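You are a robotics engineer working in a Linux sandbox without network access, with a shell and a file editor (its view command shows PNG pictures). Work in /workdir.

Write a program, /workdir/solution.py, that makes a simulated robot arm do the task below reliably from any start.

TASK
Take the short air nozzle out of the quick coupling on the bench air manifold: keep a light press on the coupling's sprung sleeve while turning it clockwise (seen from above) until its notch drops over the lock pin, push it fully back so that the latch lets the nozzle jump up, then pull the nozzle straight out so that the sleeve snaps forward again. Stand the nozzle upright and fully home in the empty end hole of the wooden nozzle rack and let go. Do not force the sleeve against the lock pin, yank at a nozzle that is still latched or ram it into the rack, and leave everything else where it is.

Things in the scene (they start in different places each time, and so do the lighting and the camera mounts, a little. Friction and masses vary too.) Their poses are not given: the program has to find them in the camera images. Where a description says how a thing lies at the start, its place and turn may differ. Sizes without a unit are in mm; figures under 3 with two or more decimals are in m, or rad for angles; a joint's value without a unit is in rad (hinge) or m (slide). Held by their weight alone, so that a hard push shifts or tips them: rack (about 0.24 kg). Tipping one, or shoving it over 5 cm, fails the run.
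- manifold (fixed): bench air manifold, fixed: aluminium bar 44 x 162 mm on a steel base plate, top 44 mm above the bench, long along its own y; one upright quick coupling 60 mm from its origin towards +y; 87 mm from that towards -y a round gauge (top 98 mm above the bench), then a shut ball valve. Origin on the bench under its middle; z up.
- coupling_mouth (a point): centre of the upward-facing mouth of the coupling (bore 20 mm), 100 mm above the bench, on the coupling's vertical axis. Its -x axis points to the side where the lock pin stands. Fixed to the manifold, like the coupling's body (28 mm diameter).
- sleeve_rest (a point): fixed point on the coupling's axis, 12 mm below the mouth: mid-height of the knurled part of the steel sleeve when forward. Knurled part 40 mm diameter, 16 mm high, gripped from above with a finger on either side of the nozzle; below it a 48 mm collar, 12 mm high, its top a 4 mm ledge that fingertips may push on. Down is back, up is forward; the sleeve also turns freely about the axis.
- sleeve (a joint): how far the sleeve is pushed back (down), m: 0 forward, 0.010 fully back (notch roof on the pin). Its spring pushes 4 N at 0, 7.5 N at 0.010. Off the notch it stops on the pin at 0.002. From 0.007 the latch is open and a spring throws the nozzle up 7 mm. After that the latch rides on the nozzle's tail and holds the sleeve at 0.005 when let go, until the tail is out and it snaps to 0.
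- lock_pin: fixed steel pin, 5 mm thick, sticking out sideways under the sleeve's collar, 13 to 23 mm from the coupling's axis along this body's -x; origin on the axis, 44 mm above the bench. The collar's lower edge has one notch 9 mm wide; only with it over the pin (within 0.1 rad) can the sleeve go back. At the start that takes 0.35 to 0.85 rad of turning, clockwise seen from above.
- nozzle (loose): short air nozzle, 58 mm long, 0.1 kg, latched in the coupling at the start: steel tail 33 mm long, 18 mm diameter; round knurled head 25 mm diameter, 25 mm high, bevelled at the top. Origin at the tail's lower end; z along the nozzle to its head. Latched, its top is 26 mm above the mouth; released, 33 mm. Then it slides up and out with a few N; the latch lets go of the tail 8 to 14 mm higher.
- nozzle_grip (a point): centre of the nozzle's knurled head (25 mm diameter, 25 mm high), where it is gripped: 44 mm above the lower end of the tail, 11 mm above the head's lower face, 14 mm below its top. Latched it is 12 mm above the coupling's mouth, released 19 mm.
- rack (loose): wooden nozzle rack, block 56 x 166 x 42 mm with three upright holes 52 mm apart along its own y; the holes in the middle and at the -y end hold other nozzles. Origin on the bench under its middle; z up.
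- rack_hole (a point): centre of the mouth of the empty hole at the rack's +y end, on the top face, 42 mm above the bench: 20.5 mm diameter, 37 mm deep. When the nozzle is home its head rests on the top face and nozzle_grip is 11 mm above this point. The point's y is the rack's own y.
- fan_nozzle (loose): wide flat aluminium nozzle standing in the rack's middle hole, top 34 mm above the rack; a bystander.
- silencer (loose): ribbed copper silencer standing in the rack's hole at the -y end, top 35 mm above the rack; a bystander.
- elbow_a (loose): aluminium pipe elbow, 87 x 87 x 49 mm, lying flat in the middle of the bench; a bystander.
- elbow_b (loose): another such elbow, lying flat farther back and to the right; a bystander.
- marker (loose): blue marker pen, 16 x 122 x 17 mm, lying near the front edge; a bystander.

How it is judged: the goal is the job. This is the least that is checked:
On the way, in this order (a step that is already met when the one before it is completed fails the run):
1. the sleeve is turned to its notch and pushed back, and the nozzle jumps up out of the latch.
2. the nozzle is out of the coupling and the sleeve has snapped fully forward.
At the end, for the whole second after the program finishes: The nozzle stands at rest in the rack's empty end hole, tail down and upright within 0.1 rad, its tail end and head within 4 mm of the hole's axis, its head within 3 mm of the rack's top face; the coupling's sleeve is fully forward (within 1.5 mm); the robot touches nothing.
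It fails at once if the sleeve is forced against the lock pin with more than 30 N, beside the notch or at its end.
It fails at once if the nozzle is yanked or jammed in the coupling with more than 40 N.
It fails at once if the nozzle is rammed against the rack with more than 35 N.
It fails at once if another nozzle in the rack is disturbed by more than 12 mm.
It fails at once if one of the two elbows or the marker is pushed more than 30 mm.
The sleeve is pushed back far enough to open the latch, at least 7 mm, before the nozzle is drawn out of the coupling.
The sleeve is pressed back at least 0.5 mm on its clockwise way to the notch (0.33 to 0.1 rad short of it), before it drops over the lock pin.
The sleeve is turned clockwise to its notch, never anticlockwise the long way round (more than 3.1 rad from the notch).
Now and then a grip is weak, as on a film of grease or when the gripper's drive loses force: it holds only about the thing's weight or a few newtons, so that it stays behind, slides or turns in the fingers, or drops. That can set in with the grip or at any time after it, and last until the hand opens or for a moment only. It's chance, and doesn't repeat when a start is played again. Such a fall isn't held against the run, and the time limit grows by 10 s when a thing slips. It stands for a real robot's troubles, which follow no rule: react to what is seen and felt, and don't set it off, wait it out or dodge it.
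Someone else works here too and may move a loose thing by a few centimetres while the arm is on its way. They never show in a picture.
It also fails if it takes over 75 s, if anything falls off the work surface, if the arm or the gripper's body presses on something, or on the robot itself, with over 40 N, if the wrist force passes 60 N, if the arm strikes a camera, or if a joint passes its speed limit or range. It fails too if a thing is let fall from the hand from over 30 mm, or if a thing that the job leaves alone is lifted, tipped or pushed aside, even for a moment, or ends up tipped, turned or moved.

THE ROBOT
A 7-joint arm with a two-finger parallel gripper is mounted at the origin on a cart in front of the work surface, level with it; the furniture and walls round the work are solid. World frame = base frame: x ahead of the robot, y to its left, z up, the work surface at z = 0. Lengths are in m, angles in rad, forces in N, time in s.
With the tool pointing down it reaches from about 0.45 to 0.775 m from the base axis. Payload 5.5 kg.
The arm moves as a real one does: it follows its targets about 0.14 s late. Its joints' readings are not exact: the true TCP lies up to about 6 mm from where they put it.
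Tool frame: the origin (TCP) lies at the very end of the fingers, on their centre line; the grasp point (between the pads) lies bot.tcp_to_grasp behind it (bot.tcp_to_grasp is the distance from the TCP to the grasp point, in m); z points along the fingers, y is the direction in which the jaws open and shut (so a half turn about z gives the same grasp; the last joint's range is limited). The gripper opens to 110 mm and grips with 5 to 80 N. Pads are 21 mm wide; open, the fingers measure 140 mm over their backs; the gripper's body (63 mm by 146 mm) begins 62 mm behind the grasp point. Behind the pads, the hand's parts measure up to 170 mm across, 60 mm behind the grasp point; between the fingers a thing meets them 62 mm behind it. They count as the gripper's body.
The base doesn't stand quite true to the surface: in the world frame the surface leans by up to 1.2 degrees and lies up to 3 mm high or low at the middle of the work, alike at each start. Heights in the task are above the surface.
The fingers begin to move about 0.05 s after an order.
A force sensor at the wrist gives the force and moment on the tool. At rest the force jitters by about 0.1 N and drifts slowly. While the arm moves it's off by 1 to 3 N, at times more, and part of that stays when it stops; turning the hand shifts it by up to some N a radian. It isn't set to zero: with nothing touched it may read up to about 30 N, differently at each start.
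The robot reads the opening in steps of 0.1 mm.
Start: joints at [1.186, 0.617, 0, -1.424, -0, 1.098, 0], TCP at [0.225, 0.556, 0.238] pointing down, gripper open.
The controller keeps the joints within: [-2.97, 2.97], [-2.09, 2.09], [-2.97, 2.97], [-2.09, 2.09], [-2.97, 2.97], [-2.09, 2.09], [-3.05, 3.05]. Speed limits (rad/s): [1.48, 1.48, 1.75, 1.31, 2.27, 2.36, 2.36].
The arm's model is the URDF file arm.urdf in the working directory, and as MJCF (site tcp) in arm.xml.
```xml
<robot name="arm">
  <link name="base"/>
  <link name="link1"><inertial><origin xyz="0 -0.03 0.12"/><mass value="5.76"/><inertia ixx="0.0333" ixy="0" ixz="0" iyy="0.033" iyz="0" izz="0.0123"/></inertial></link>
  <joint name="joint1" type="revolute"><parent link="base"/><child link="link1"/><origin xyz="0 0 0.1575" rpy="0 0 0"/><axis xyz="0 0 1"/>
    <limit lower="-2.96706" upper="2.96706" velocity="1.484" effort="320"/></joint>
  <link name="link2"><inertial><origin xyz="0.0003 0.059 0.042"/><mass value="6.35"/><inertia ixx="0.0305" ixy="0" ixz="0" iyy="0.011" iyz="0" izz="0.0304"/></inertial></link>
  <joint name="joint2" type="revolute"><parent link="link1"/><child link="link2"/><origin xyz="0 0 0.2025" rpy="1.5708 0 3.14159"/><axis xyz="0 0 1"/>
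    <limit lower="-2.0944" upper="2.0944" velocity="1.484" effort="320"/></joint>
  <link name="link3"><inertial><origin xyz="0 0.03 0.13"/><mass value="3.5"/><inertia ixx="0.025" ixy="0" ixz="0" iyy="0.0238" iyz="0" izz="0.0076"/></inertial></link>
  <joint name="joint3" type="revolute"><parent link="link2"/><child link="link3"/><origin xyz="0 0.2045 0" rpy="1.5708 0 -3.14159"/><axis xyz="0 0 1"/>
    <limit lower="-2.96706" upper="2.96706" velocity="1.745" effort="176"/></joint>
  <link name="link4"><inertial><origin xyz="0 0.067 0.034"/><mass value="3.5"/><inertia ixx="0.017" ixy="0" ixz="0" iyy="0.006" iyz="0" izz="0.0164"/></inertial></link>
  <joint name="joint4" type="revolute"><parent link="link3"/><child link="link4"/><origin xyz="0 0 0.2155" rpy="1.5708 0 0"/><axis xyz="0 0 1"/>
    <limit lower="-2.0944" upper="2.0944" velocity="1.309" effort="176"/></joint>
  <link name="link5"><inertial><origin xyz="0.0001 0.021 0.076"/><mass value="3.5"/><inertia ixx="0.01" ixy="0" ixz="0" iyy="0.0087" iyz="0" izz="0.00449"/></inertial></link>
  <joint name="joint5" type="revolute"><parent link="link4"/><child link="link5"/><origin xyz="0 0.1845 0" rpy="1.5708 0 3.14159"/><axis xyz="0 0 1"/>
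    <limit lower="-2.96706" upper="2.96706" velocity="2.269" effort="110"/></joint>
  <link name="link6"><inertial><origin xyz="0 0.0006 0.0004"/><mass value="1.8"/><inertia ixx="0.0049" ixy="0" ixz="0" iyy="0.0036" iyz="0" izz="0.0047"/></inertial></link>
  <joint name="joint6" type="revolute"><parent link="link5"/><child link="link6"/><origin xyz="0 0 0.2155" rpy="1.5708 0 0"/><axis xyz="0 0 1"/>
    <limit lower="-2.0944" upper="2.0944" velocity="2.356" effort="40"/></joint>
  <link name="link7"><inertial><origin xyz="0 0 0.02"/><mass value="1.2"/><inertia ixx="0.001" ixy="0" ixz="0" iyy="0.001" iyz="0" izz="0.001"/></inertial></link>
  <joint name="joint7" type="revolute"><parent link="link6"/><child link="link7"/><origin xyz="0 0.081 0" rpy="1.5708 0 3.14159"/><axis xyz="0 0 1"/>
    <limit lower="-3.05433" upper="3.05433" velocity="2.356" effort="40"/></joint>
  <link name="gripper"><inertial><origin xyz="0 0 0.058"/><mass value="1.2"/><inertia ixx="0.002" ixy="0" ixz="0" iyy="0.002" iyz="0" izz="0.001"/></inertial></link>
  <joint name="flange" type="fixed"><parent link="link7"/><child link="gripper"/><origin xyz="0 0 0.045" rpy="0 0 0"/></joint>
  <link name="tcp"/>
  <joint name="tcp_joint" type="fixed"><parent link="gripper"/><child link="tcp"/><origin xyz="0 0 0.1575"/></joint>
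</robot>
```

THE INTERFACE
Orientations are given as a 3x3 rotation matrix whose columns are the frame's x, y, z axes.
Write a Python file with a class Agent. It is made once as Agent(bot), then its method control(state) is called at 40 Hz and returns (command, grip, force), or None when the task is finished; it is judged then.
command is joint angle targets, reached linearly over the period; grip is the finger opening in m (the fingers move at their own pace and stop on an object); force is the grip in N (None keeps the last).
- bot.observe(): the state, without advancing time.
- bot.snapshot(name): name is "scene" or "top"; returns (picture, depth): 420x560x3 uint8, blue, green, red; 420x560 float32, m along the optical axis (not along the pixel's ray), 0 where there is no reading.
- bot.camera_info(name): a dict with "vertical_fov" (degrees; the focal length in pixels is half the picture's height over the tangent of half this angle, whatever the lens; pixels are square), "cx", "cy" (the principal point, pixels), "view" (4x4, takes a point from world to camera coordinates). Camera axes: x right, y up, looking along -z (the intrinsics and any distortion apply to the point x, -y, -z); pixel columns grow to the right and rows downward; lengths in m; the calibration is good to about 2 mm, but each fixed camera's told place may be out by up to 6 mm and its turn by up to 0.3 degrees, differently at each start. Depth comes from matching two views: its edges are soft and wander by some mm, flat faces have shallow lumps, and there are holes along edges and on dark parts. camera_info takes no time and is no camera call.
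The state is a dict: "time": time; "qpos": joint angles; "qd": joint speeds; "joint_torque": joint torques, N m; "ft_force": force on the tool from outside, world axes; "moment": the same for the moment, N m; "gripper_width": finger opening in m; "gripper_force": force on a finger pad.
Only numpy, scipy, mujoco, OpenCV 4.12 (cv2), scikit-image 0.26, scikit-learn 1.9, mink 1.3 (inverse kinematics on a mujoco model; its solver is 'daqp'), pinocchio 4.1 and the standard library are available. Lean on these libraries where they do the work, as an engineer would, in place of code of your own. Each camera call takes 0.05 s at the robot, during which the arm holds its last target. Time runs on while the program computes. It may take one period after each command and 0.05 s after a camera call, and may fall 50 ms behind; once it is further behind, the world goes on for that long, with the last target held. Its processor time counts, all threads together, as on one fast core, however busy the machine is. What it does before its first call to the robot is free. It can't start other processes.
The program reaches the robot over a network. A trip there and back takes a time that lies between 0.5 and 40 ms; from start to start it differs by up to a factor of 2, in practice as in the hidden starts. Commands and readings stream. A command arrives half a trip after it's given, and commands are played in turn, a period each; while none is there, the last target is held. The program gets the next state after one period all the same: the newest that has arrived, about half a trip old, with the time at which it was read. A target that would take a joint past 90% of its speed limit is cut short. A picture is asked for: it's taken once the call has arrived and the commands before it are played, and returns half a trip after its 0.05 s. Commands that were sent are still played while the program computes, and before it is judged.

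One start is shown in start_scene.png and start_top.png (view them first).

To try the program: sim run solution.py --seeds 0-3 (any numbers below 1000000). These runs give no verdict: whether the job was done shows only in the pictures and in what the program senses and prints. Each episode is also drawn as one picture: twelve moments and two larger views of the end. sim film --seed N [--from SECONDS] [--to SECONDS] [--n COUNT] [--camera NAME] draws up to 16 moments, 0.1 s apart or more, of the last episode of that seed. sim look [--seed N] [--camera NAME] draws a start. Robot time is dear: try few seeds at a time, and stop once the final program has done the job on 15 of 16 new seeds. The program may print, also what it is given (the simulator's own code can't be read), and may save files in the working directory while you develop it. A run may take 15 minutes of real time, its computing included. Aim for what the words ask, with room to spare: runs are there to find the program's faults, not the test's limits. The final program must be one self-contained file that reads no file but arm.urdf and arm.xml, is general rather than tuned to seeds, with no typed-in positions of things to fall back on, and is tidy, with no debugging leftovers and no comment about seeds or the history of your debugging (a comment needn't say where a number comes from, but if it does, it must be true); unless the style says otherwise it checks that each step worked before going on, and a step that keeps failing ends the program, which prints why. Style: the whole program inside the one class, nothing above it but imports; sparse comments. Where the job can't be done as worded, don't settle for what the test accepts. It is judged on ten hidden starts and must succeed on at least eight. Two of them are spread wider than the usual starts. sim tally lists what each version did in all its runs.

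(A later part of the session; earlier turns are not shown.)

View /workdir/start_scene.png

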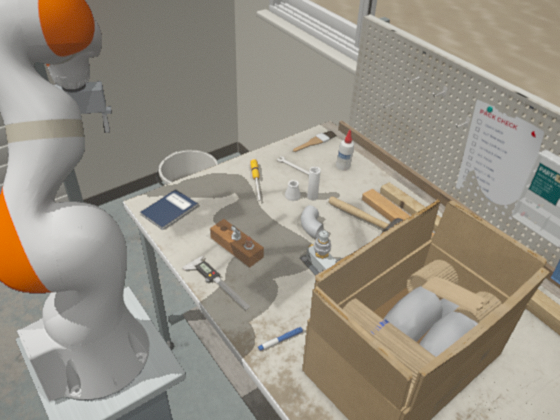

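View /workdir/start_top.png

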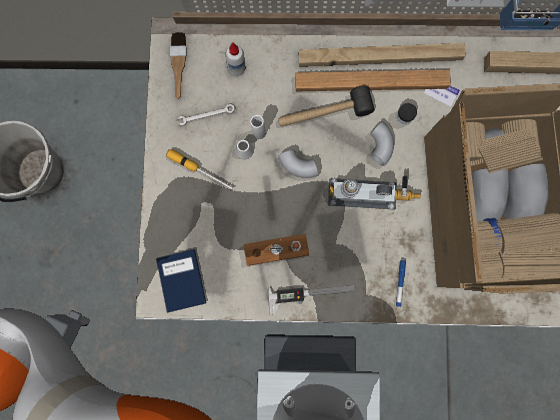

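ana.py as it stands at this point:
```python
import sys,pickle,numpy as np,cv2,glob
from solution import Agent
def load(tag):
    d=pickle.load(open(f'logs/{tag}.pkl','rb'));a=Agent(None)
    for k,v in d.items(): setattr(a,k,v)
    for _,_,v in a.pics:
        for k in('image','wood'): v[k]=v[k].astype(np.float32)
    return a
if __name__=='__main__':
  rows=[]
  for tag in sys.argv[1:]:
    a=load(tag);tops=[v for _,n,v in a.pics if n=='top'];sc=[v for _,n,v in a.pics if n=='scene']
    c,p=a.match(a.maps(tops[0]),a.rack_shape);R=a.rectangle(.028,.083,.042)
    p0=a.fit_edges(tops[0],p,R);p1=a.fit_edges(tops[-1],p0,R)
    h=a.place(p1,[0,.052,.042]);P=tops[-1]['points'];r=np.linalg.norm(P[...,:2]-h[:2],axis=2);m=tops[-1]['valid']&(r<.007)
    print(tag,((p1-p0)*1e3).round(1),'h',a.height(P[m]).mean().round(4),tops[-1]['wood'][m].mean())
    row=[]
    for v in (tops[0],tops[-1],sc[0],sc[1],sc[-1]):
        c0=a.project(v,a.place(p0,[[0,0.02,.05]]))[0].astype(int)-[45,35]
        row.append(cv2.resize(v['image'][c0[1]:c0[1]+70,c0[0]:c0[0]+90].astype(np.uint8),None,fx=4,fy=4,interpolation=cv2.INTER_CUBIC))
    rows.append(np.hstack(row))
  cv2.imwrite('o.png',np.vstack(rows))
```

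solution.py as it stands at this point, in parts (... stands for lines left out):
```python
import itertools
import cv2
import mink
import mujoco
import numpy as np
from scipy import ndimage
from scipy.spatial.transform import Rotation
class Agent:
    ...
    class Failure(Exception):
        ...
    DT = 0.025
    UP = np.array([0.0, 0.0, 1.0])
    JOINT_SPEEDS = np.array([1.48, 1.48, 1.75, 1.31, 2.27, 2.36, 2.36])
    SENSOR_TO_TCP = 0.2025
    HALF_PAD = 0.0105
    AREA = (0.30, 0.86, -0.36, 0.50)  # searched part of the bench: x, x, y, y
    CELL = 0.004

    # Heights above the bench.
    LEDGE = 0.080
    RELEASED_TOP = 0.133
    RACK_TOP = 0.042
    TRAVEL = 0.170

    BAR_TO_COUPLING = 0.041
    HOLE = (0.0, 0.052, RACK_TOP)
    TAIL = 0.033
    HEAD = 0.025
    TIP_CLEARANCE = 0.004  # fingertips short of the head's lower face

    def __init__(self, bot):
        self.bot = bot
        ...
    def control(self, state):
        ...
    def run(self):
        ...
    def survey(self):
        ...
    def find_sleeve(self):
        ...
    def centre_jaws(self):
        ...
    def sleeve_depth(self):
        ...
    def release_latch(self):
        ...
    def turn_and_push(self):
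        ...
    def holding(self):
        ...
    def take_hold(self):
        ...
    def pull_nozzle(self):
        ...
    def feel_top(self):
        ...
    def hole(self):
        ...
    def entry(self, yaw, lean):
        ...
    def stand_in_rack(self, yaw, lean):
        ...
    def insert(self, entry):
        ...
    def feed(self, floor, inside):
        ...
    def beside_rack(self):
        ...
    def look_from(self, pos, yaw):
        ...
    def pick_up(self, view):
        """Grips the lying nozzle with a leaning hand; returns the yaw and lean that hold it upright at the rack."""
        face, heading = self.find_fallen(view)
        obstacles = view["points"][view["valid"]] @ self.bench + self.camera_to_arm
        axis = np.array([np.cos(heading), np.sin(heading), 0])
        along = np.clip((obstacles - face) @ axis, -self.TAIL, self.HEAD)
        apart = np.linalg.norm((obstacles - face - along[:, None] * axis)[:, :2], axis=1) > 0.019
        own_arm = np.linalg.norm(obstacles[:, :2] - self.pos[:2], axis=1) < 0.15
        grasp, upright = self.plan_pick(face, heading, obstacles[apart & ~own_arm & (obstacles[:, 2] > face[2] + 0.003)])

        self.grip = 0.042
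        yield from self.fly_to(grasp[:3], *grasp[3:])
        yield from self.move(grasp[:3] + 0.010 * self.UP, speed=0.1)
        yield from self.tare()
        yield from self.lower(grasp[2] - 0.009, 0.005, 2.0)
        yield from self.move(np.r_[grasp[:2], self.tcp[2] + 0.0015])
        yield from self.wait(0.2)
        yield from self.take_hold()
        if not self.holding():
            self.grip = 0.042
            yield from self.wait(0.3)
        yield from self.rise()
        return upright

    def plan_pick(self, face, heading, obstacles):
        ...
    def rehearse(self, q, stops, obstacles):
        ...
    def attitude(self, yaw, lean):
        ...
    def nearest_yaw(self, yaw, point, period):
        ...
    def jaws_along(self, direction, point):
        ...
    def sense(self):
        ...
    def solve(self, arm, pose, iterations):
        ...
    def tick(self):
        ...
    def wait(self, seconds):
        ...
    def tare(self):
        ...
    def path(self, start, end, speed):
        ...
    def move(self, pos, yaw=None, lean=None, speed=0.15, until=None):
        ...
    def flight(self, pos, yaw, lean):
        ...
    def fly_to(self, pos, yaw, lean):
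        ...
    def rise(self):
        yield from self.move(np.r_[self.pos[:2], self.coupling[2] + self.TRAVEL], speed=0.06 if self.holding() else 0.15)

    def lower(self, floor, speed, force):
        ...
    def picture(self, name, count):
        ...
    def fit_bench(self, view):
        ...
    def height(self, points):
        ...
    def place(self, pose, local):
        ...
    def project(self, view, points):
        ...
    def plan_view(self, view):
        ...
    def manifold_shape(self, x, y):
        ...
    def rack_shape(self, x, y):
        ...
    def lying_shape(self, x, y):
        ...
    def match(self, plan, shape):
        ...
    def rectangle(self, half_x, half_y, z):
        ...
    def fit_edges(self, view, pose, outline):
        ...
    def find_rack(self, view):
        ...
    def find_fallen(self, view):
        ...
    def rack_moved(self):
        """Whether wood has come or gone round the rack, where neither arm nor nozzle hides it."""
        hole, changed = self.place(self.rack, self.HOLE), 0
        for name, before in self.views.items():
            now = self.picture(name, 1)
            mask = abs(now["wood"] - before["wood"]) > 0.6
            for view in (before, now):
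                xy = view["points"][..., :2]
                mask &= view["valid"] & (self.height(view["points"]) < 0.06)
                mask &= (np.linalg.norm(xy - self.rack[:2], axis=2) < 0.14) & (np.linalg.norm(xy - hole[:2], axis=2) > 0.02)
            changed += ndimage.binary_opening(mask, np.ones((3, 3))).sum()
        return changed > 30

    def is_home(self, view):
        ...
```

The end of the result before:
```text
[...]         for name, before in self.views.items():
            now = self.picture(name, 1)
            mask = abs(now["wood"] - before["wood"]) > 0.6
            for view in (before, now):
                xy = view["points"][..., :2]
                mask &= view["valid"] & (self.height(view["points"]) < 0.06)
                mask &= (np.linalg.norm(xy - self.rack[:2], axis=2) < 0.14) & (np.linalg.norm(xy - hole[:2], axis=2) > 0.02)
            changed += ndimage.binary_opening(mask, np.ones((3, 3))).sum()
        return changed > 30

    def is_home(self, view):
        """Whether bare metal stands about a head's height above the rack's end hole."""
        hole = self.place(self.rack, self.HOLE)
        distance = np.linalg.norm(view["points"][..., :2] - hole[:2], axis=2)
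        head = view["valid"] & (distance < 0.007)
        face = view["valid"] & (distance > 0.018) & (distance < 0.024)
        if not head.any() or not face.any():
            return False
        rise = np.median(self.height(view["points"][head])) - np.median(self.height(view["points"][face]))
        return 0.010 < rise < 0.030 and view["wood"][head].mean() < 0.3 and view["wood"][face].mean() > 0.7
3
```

```bash
cd /workdir; python - <<'E'
s=open('solution.py').read()
def rep(a,b):
    global s
    assert a in s,a
    s=s.replace(a,b)
rep('''        grasp, upright = self.plan_pick(face, heading, obstacles[apart & ~own_arm & (obstacles[:, 2] > face[2] + 0.003)])
''','''        raised = obstacles[:, 2] > face[2] + 0.003
        grasp, upright = self.plan_pick(face, heading, obstacles[apart & raised & ~own_arm])
''')
rep('''        yield from self.move(np.r_[self.pos[:2], self.coupling[2] + self.TRAVEL], speed=0.06 if self.holding() else 0.15)
''','''        speed = 0.06 if self.holding() else 0.15
        yield from self.move(np.r_[self.pos[:2], self.coupling[2] + self.TRAVEL], speed=speed)
''')
rep('''                mask &= (np.linalg.norm(xy - self.rack[:2], axis=2) < 0.14) & (np.linalg.norm(xy - hole[:2], axis=2) > 0.02)
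''','''                mask &= np.linalg.norm(xy - self.rack[:2], axis=2) < 0.14
                mask &= np.linalg.norm(xy - hole[:2], axis=2) > 0.02
''')
rep("    BAR_TO_COUPLING = 0.041\n","    BAR_TO_COUPLING = 0.041  # from the middle of the aluminium bar, measured in the top view\n")
open('solution.py','w').write(s)
E
awk 'length>120' solution.py; python - <<'E'
from ana import *
r=[]
for f in sorted(glob.glob('logs/*.pkl')):
    a=load(f[5:-4]);v=a.pics[0][2];p=a.plan_view(v);im=v['image'];c=(im[...,2]-im[...,1])/(im[...,2]+im[...,1]+10)
    h=a.height(v['points']);c0,p0=a.match(p,a.rack_shape);near=np.linalg.norm(v['points'][...,:2]-p0[:2],axis=2)<.07
    r.append([a.match(p,a.manifold_shape)[0],c0,np.median(c[v['valid']&(abs(h)<.005)]),np.median(c[near&(abs(h-.042)<.005)])])
print(np.min(r,0),np.max(r,0))
E
sim run solution.py --seeds 100-107
```

```text
[0.02930909 0.06785202 0.01702997 0.16985007] [0.07369125 0.138013   0.04591837 0.22463918]
seed 100: ran (48.57 s, 0.49 s of it while the program computed)
  peaks (forces smoothed over 0.04 s; joint_speed as a share of its limit): {'wrist_N': 18.01, 'joint_speed': 0.75}
  printed:
    Done: the nozzle stands in the rack.
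seed 101: ran (45.43 s, 0.53 s of it while the program computed)
  peaks (forces smoothed over 0.04 s; joint_speed as a share of its limit): {'wrist_N': 13.22, 'joint_speed': 0.75}
  printed:
    Done: the nozzle stands in the rack.
seed 102: ran (47.15 s, 0.47 s of it while the program computed)
  peaks (forces smoothed over 0.04 s; joint_speed as a share of its limit): {'wrist_N': 12.98, 'joint_speed': 0.75}
  printed:
    Done: the nozzle stands in the rack.
seed 103: ran (46.01 s, 0.48 s of it while the program computed)
  peaks (forces smoothed over 0.04 s; joint_speed as a share of its limit): {'wrist_N': 13.16, 'joint_speed': 0.75}
  printed:
    Done: the nozzle stands in the rack.
seed 104: ran (43.3 s, 0.41 s of it while the program computed)
  peaks (forces smoothed over 0.04 s; joint_speed as a share of its limit): {'wrist_N': 14.84, 'joint_speed': 0.74}
  printed:
    Done: the nozzle stands in the rack.
seed 105: ran (52.19 s, 0.41 s of it while the program computed)
  peaks (forces smoothed over 0.04 s; joint_speed as a share of its limit): {'wrist_N': 12.64, 'joint_speed': 0.75}
  printed:
    Done: the nozzle stands in the rack.
seed 106: ran (43.17 s, 0.45 s of it while the program computed)
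  peaks (forces smoothed over 0.04 s; joint_speed as a share of its limit): {'wrist_N': 12.81, 'joint_speed': 0.74}
  printed:
    Done: the nozzle stands in the rack.
seed 107: ran (48.82 s, 0.48 s of it while the program computed)
  peaks (forces smoothed over 0.04 s; joint_speed as a share of its limit): {'wrist_N': 12.57, 'joint_speed': 0.75}
  printed:
    Done: the nozzle stands in the rack.
seed 100 drawn, picture: /workdir/pics/film_44_100.png
seed 101 drawn, picture: /workdir/pics/film_44_101.png
seed 102 drawn, picture: /workdir/pics/film_44_102.png
seed 103 drawn, picture: /workdir/pics/film_44_103.png
seed 104 drawn, picture: /workdir/pics/film_44_104.png
seed 105 drawn, picture: /workdir/pics/film_44_105.png
seed 106 drawn, picture: /workdir/pics/film_44_106.png
seed 107 drawn, picture: /workdir/pics/film_44_107.png
8 run
```

```bash
cd /workdir; sim run solution.py --seeds 108-115; python - <<'E'
import cv2,glob,numpy as np
T=[];S=[]
for s in range(100,116):
    im=cv2.imread(sorted(glob.glob(f'pics/film_*_{s}.png'))[-1])
    t=cv2.resize(im[810:1020,190:470],None,fx=1.7,fy=1.7,interpolation=cv2.INTER_CUBIC);cv2.putText(t,str(s),(5,20),0,.7,(0,0,255),2);T.append(t)
    t=cv2.resize(im[860:1030,790:1010],None,fx=2.2,fy=2.2,interpolation=cv2.INTER_CUBIC);cv2.putText(t,str(s),(5,20),0,.7,(0,0,255),2);S.append(t)
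for n,X in(('o.png',T),('o2.png',S)): cv2.imwrite(n,np.vstack([np.hstack(X[i:i+4]) for i in range(0,16,4)]))
E
```

View /workdir/o.png

View /workdir/o2.png

```text
seed 108: ran (47.76 s, 0.51 s of it while the program computed)
  peaks (forces smoothed over 0.04 s; joint_speed as a share of its limit): {'wrist_N': 13.29, 'joint_speed': 0.74}
  printed:
    Done: the nozzle stands in the rack.
seed 109: ran (46.95 s, 0.45 s of it while the program computed)
  peaks (forces smoothed over 0.04 s; joint_speed as a share of its limit): {'wrist_N': 14.32, 'joint_speed': 0.76}
  printed:
    Done: the nozzle stands in the rack.
seed 110: ran (51.73 s, 0.47 s of it while the program computed)
  peaks (forces smoothed over 0.04 s; joint_speed as a share of its limit): {'wrist_N': 12.88, 'joint_speed': 0.76}
  printed:
    Done: the nozzle stands in the rack.
seed 111: ran (47.41 s, 0.46 s of it while the program computed)
  peaks (forces smoothed over 0.04 s; joint_speed as a share of its limit): {'wrist_N': 16.78, 'joint_speed': 0.75}
  printed:
    Done: the nozzle stands in the rack.
seed 112: ran (46.13 s, 0.45 s of it while the program computed)
  peaks (forces smoothed over 0.04 s; joint_speed as a share of its limit): {'wrist_N': 12.72, 'joint_speed': 0.75}
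  printed:
    Done: the nozzle stands in the rack.
seed 113: ran (49.7 s, 0.48 s of it while the program computed)
  peaks (forces smoothed over 0.04 s; joint_speed as a share of its limit): {'wrist_N': 12.5, 'joint_speed': 0.75}
  printed:
    Done: the nozzle stands in the rack.
seed 114: ran (47.64 s, 0.44 s of it while the program computed)
  peaks (forces smoothed over 0.04 s; joint_speed as a share of its limit): {'wrist_N': 12.37, 'joint_speed': 0.76}
  printed:
    Done: the nozzle stands in the rack.
seed 115: ran (46.98 s, 0.45 s of it while the program computed)
  peaks (forces smoothed over 0.04 s; joint_speed as a share of its limit): {'wrist_N': 12.47, 'joint_speed': 0.75}
  printed:
    Done: the nozzle stands in the rack.
seed 108 drawn, picture: /workdir/pics/film_52_108.png
seed 109 drawn, picture: /workdir/pics/film_52_109.png
seed 110 drawn, picture: /workdir/pics/film_52_110.png
seed 111 drawn, picture: /workdir/pics/film_52_111.png
seed 112 drawn, picture: /workdir/pics/film_52_112.png
seed 113 drawn, picture: /workdir/pics/film_52_113.png
seed 114 drawn, picture: /workdir/pics/film_52_114.png
seed 115 drawn, picture: /workdir/pics/film_52_115.png
8 run
```

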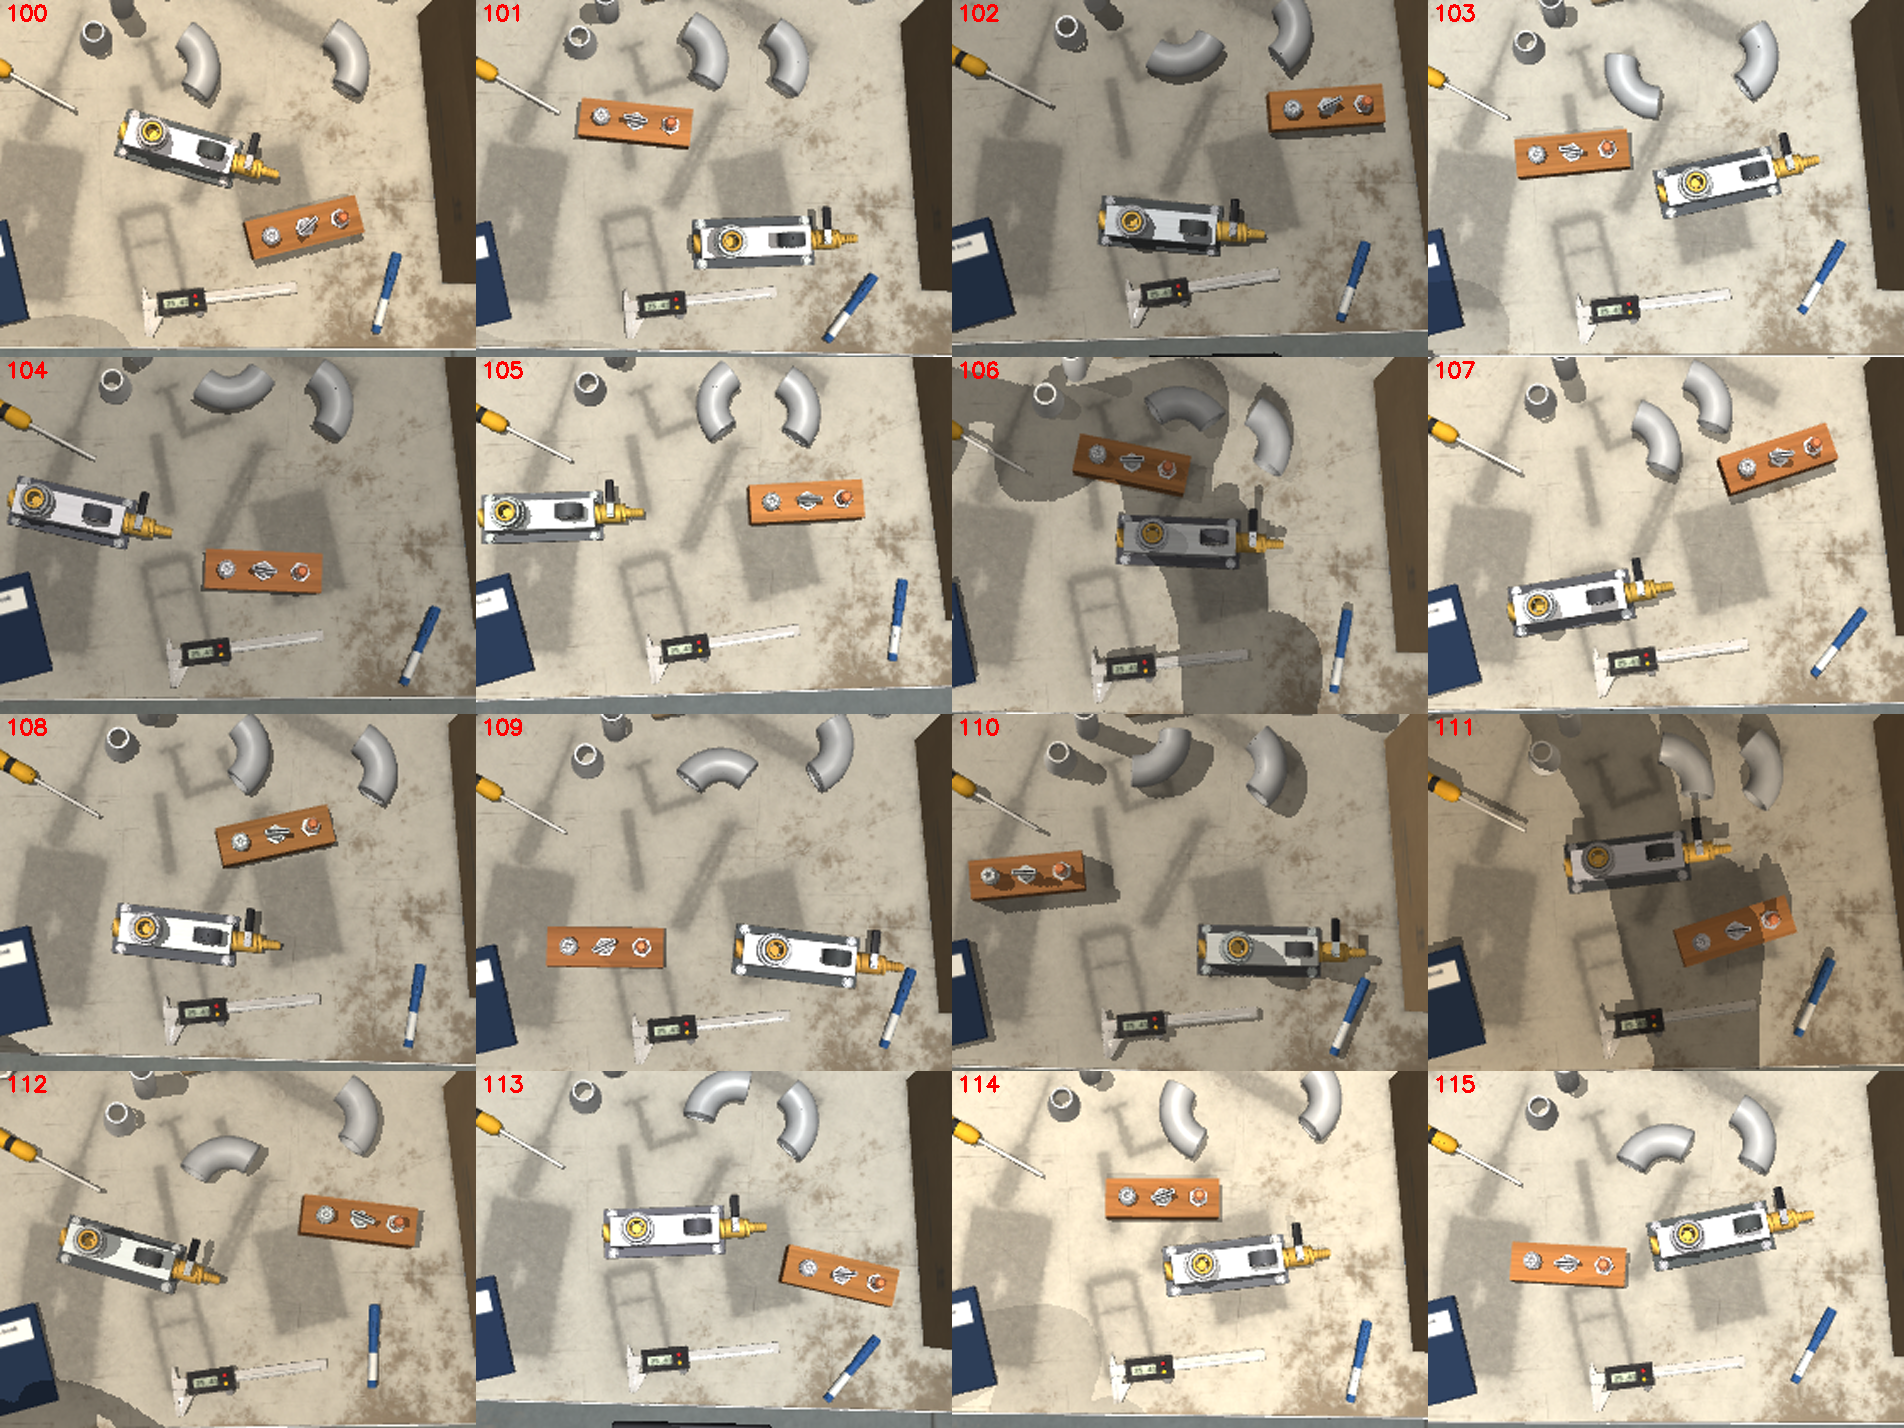

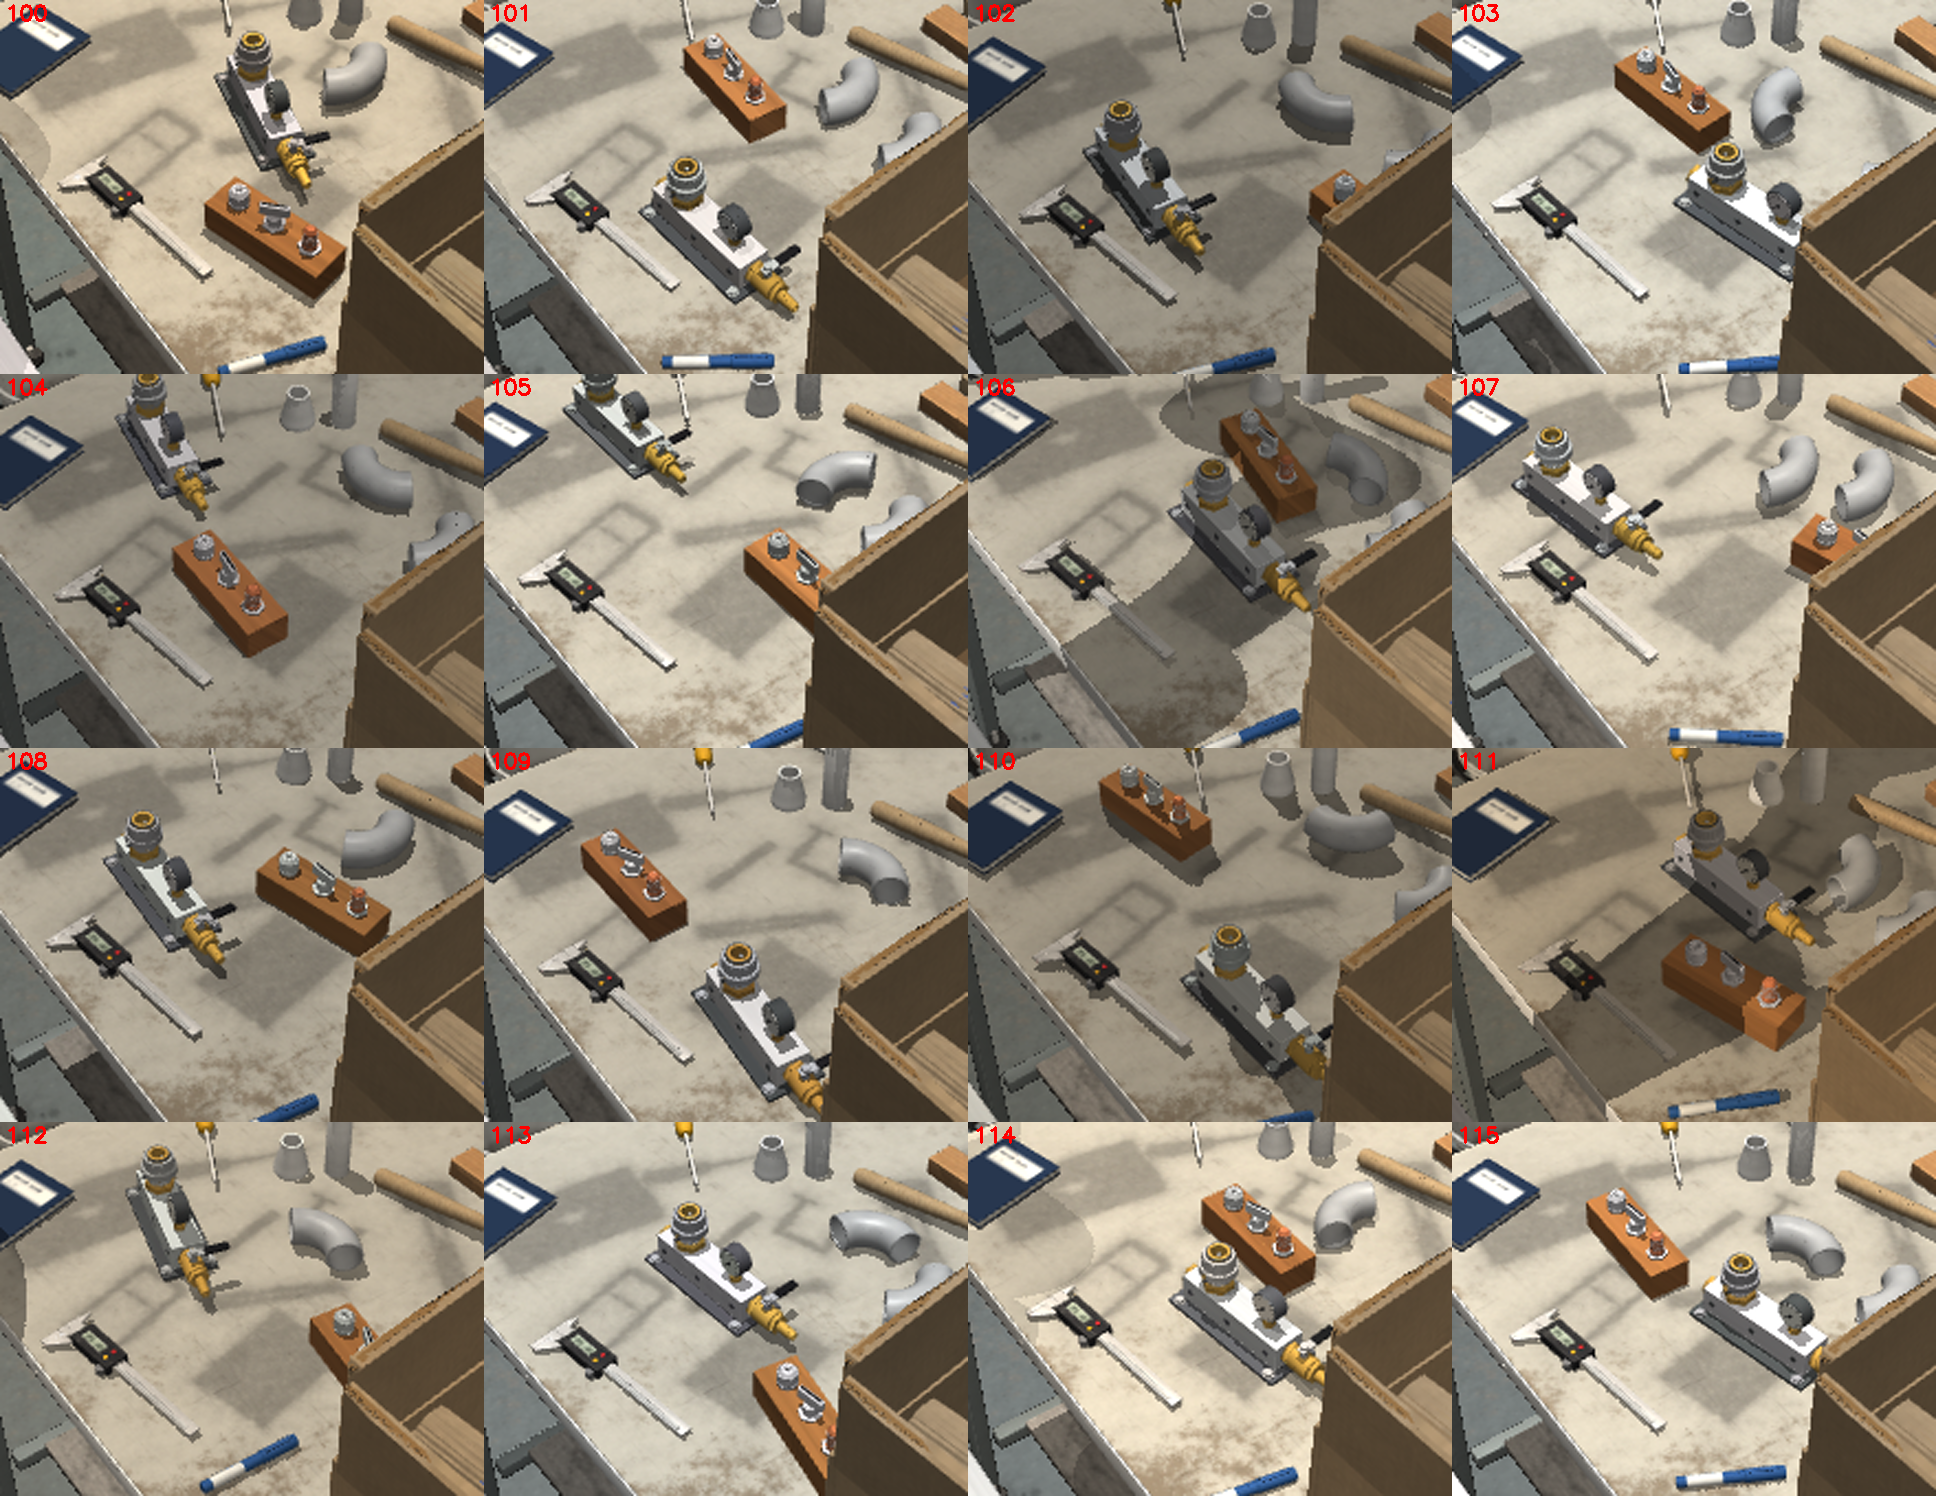

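```bash
cd /workdir; sim tally | cut -c1-200 | tail -30; mkdir -p dev; mv base.py head.py perc.py viz.py v?.py t.py ana.py chk.py plot.py grab.py exp1.py dev.py mkdev.py *.txt log.npy o*.png data logs dev/; rm -rf __pycache__; ls; grep -n "print(" solution.py
```

```text
version 1, grab.py: 8 runs, on seeds 0-7; peak wrist force 0 N, highest fall 0 mm, largest shift of a thing to be left alone 0 mm
version 2, exp1.py: 1 runs, on seeds 0; peak wrist force 20 N, highest fall 0 mm, largest shift of a thing to be left alone 0 mm
version 3, dev.py: 4 runs, on seeds 0-3; peak wrist force 20 N, highest fall 0 mm, largest shift of a thing to be left alone 0 mm
version 4, dev.py: 8 runs, on seeds 4-11; peak wrist force 18 N, highest fall 0 mm, largest shift of a thing to be left alone 0 mm
version 5, dev.py: 4 runs, on seeds 12-15; peak wrist force 14 N, highest fall 103 mm, largest shift of a thing to be left alone 0 mm
version 6, dev.py: 4 runs, on seeds 14-17; peak wrist force 14 N, highest fall 109 mm, largest shift of a thing to be left alone 0 mm
version 7, dev.py: 3 runs, on seeds 18-20; peak wrist force 27 N, highest fall 0 mm, largest shift of a thing to be left alone 21 mm
version 8, dev.py: 4 runs, on seeds 21-24; peak wrist force 14 N, highest fall 0 mm, largest shift of a thing to be left alone 0 mm
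version 9, solution.py as it stands: 16 runs, on seeds 100-115; peak wrist force 18 N, highest fall 0 mm, largest shift of a thing to be left alone 0 mm
arm.urdf
arm.xml
dev
pics
solution.py
start_scene.png
start_top.png
71:                    print("Done: the nozzle stands in the rack.")
74:                    print("The nozzle is not in the rack; looking for it on the bench.")
79:            print(f"Stopped: {reason}.")
163:            print("The latch is still shut; gripping the sleeve anew.")
220:            print("The nozzle did not come out; feeling for it again.")
267:            print("The hole is not where it was seen; looking again.")
```

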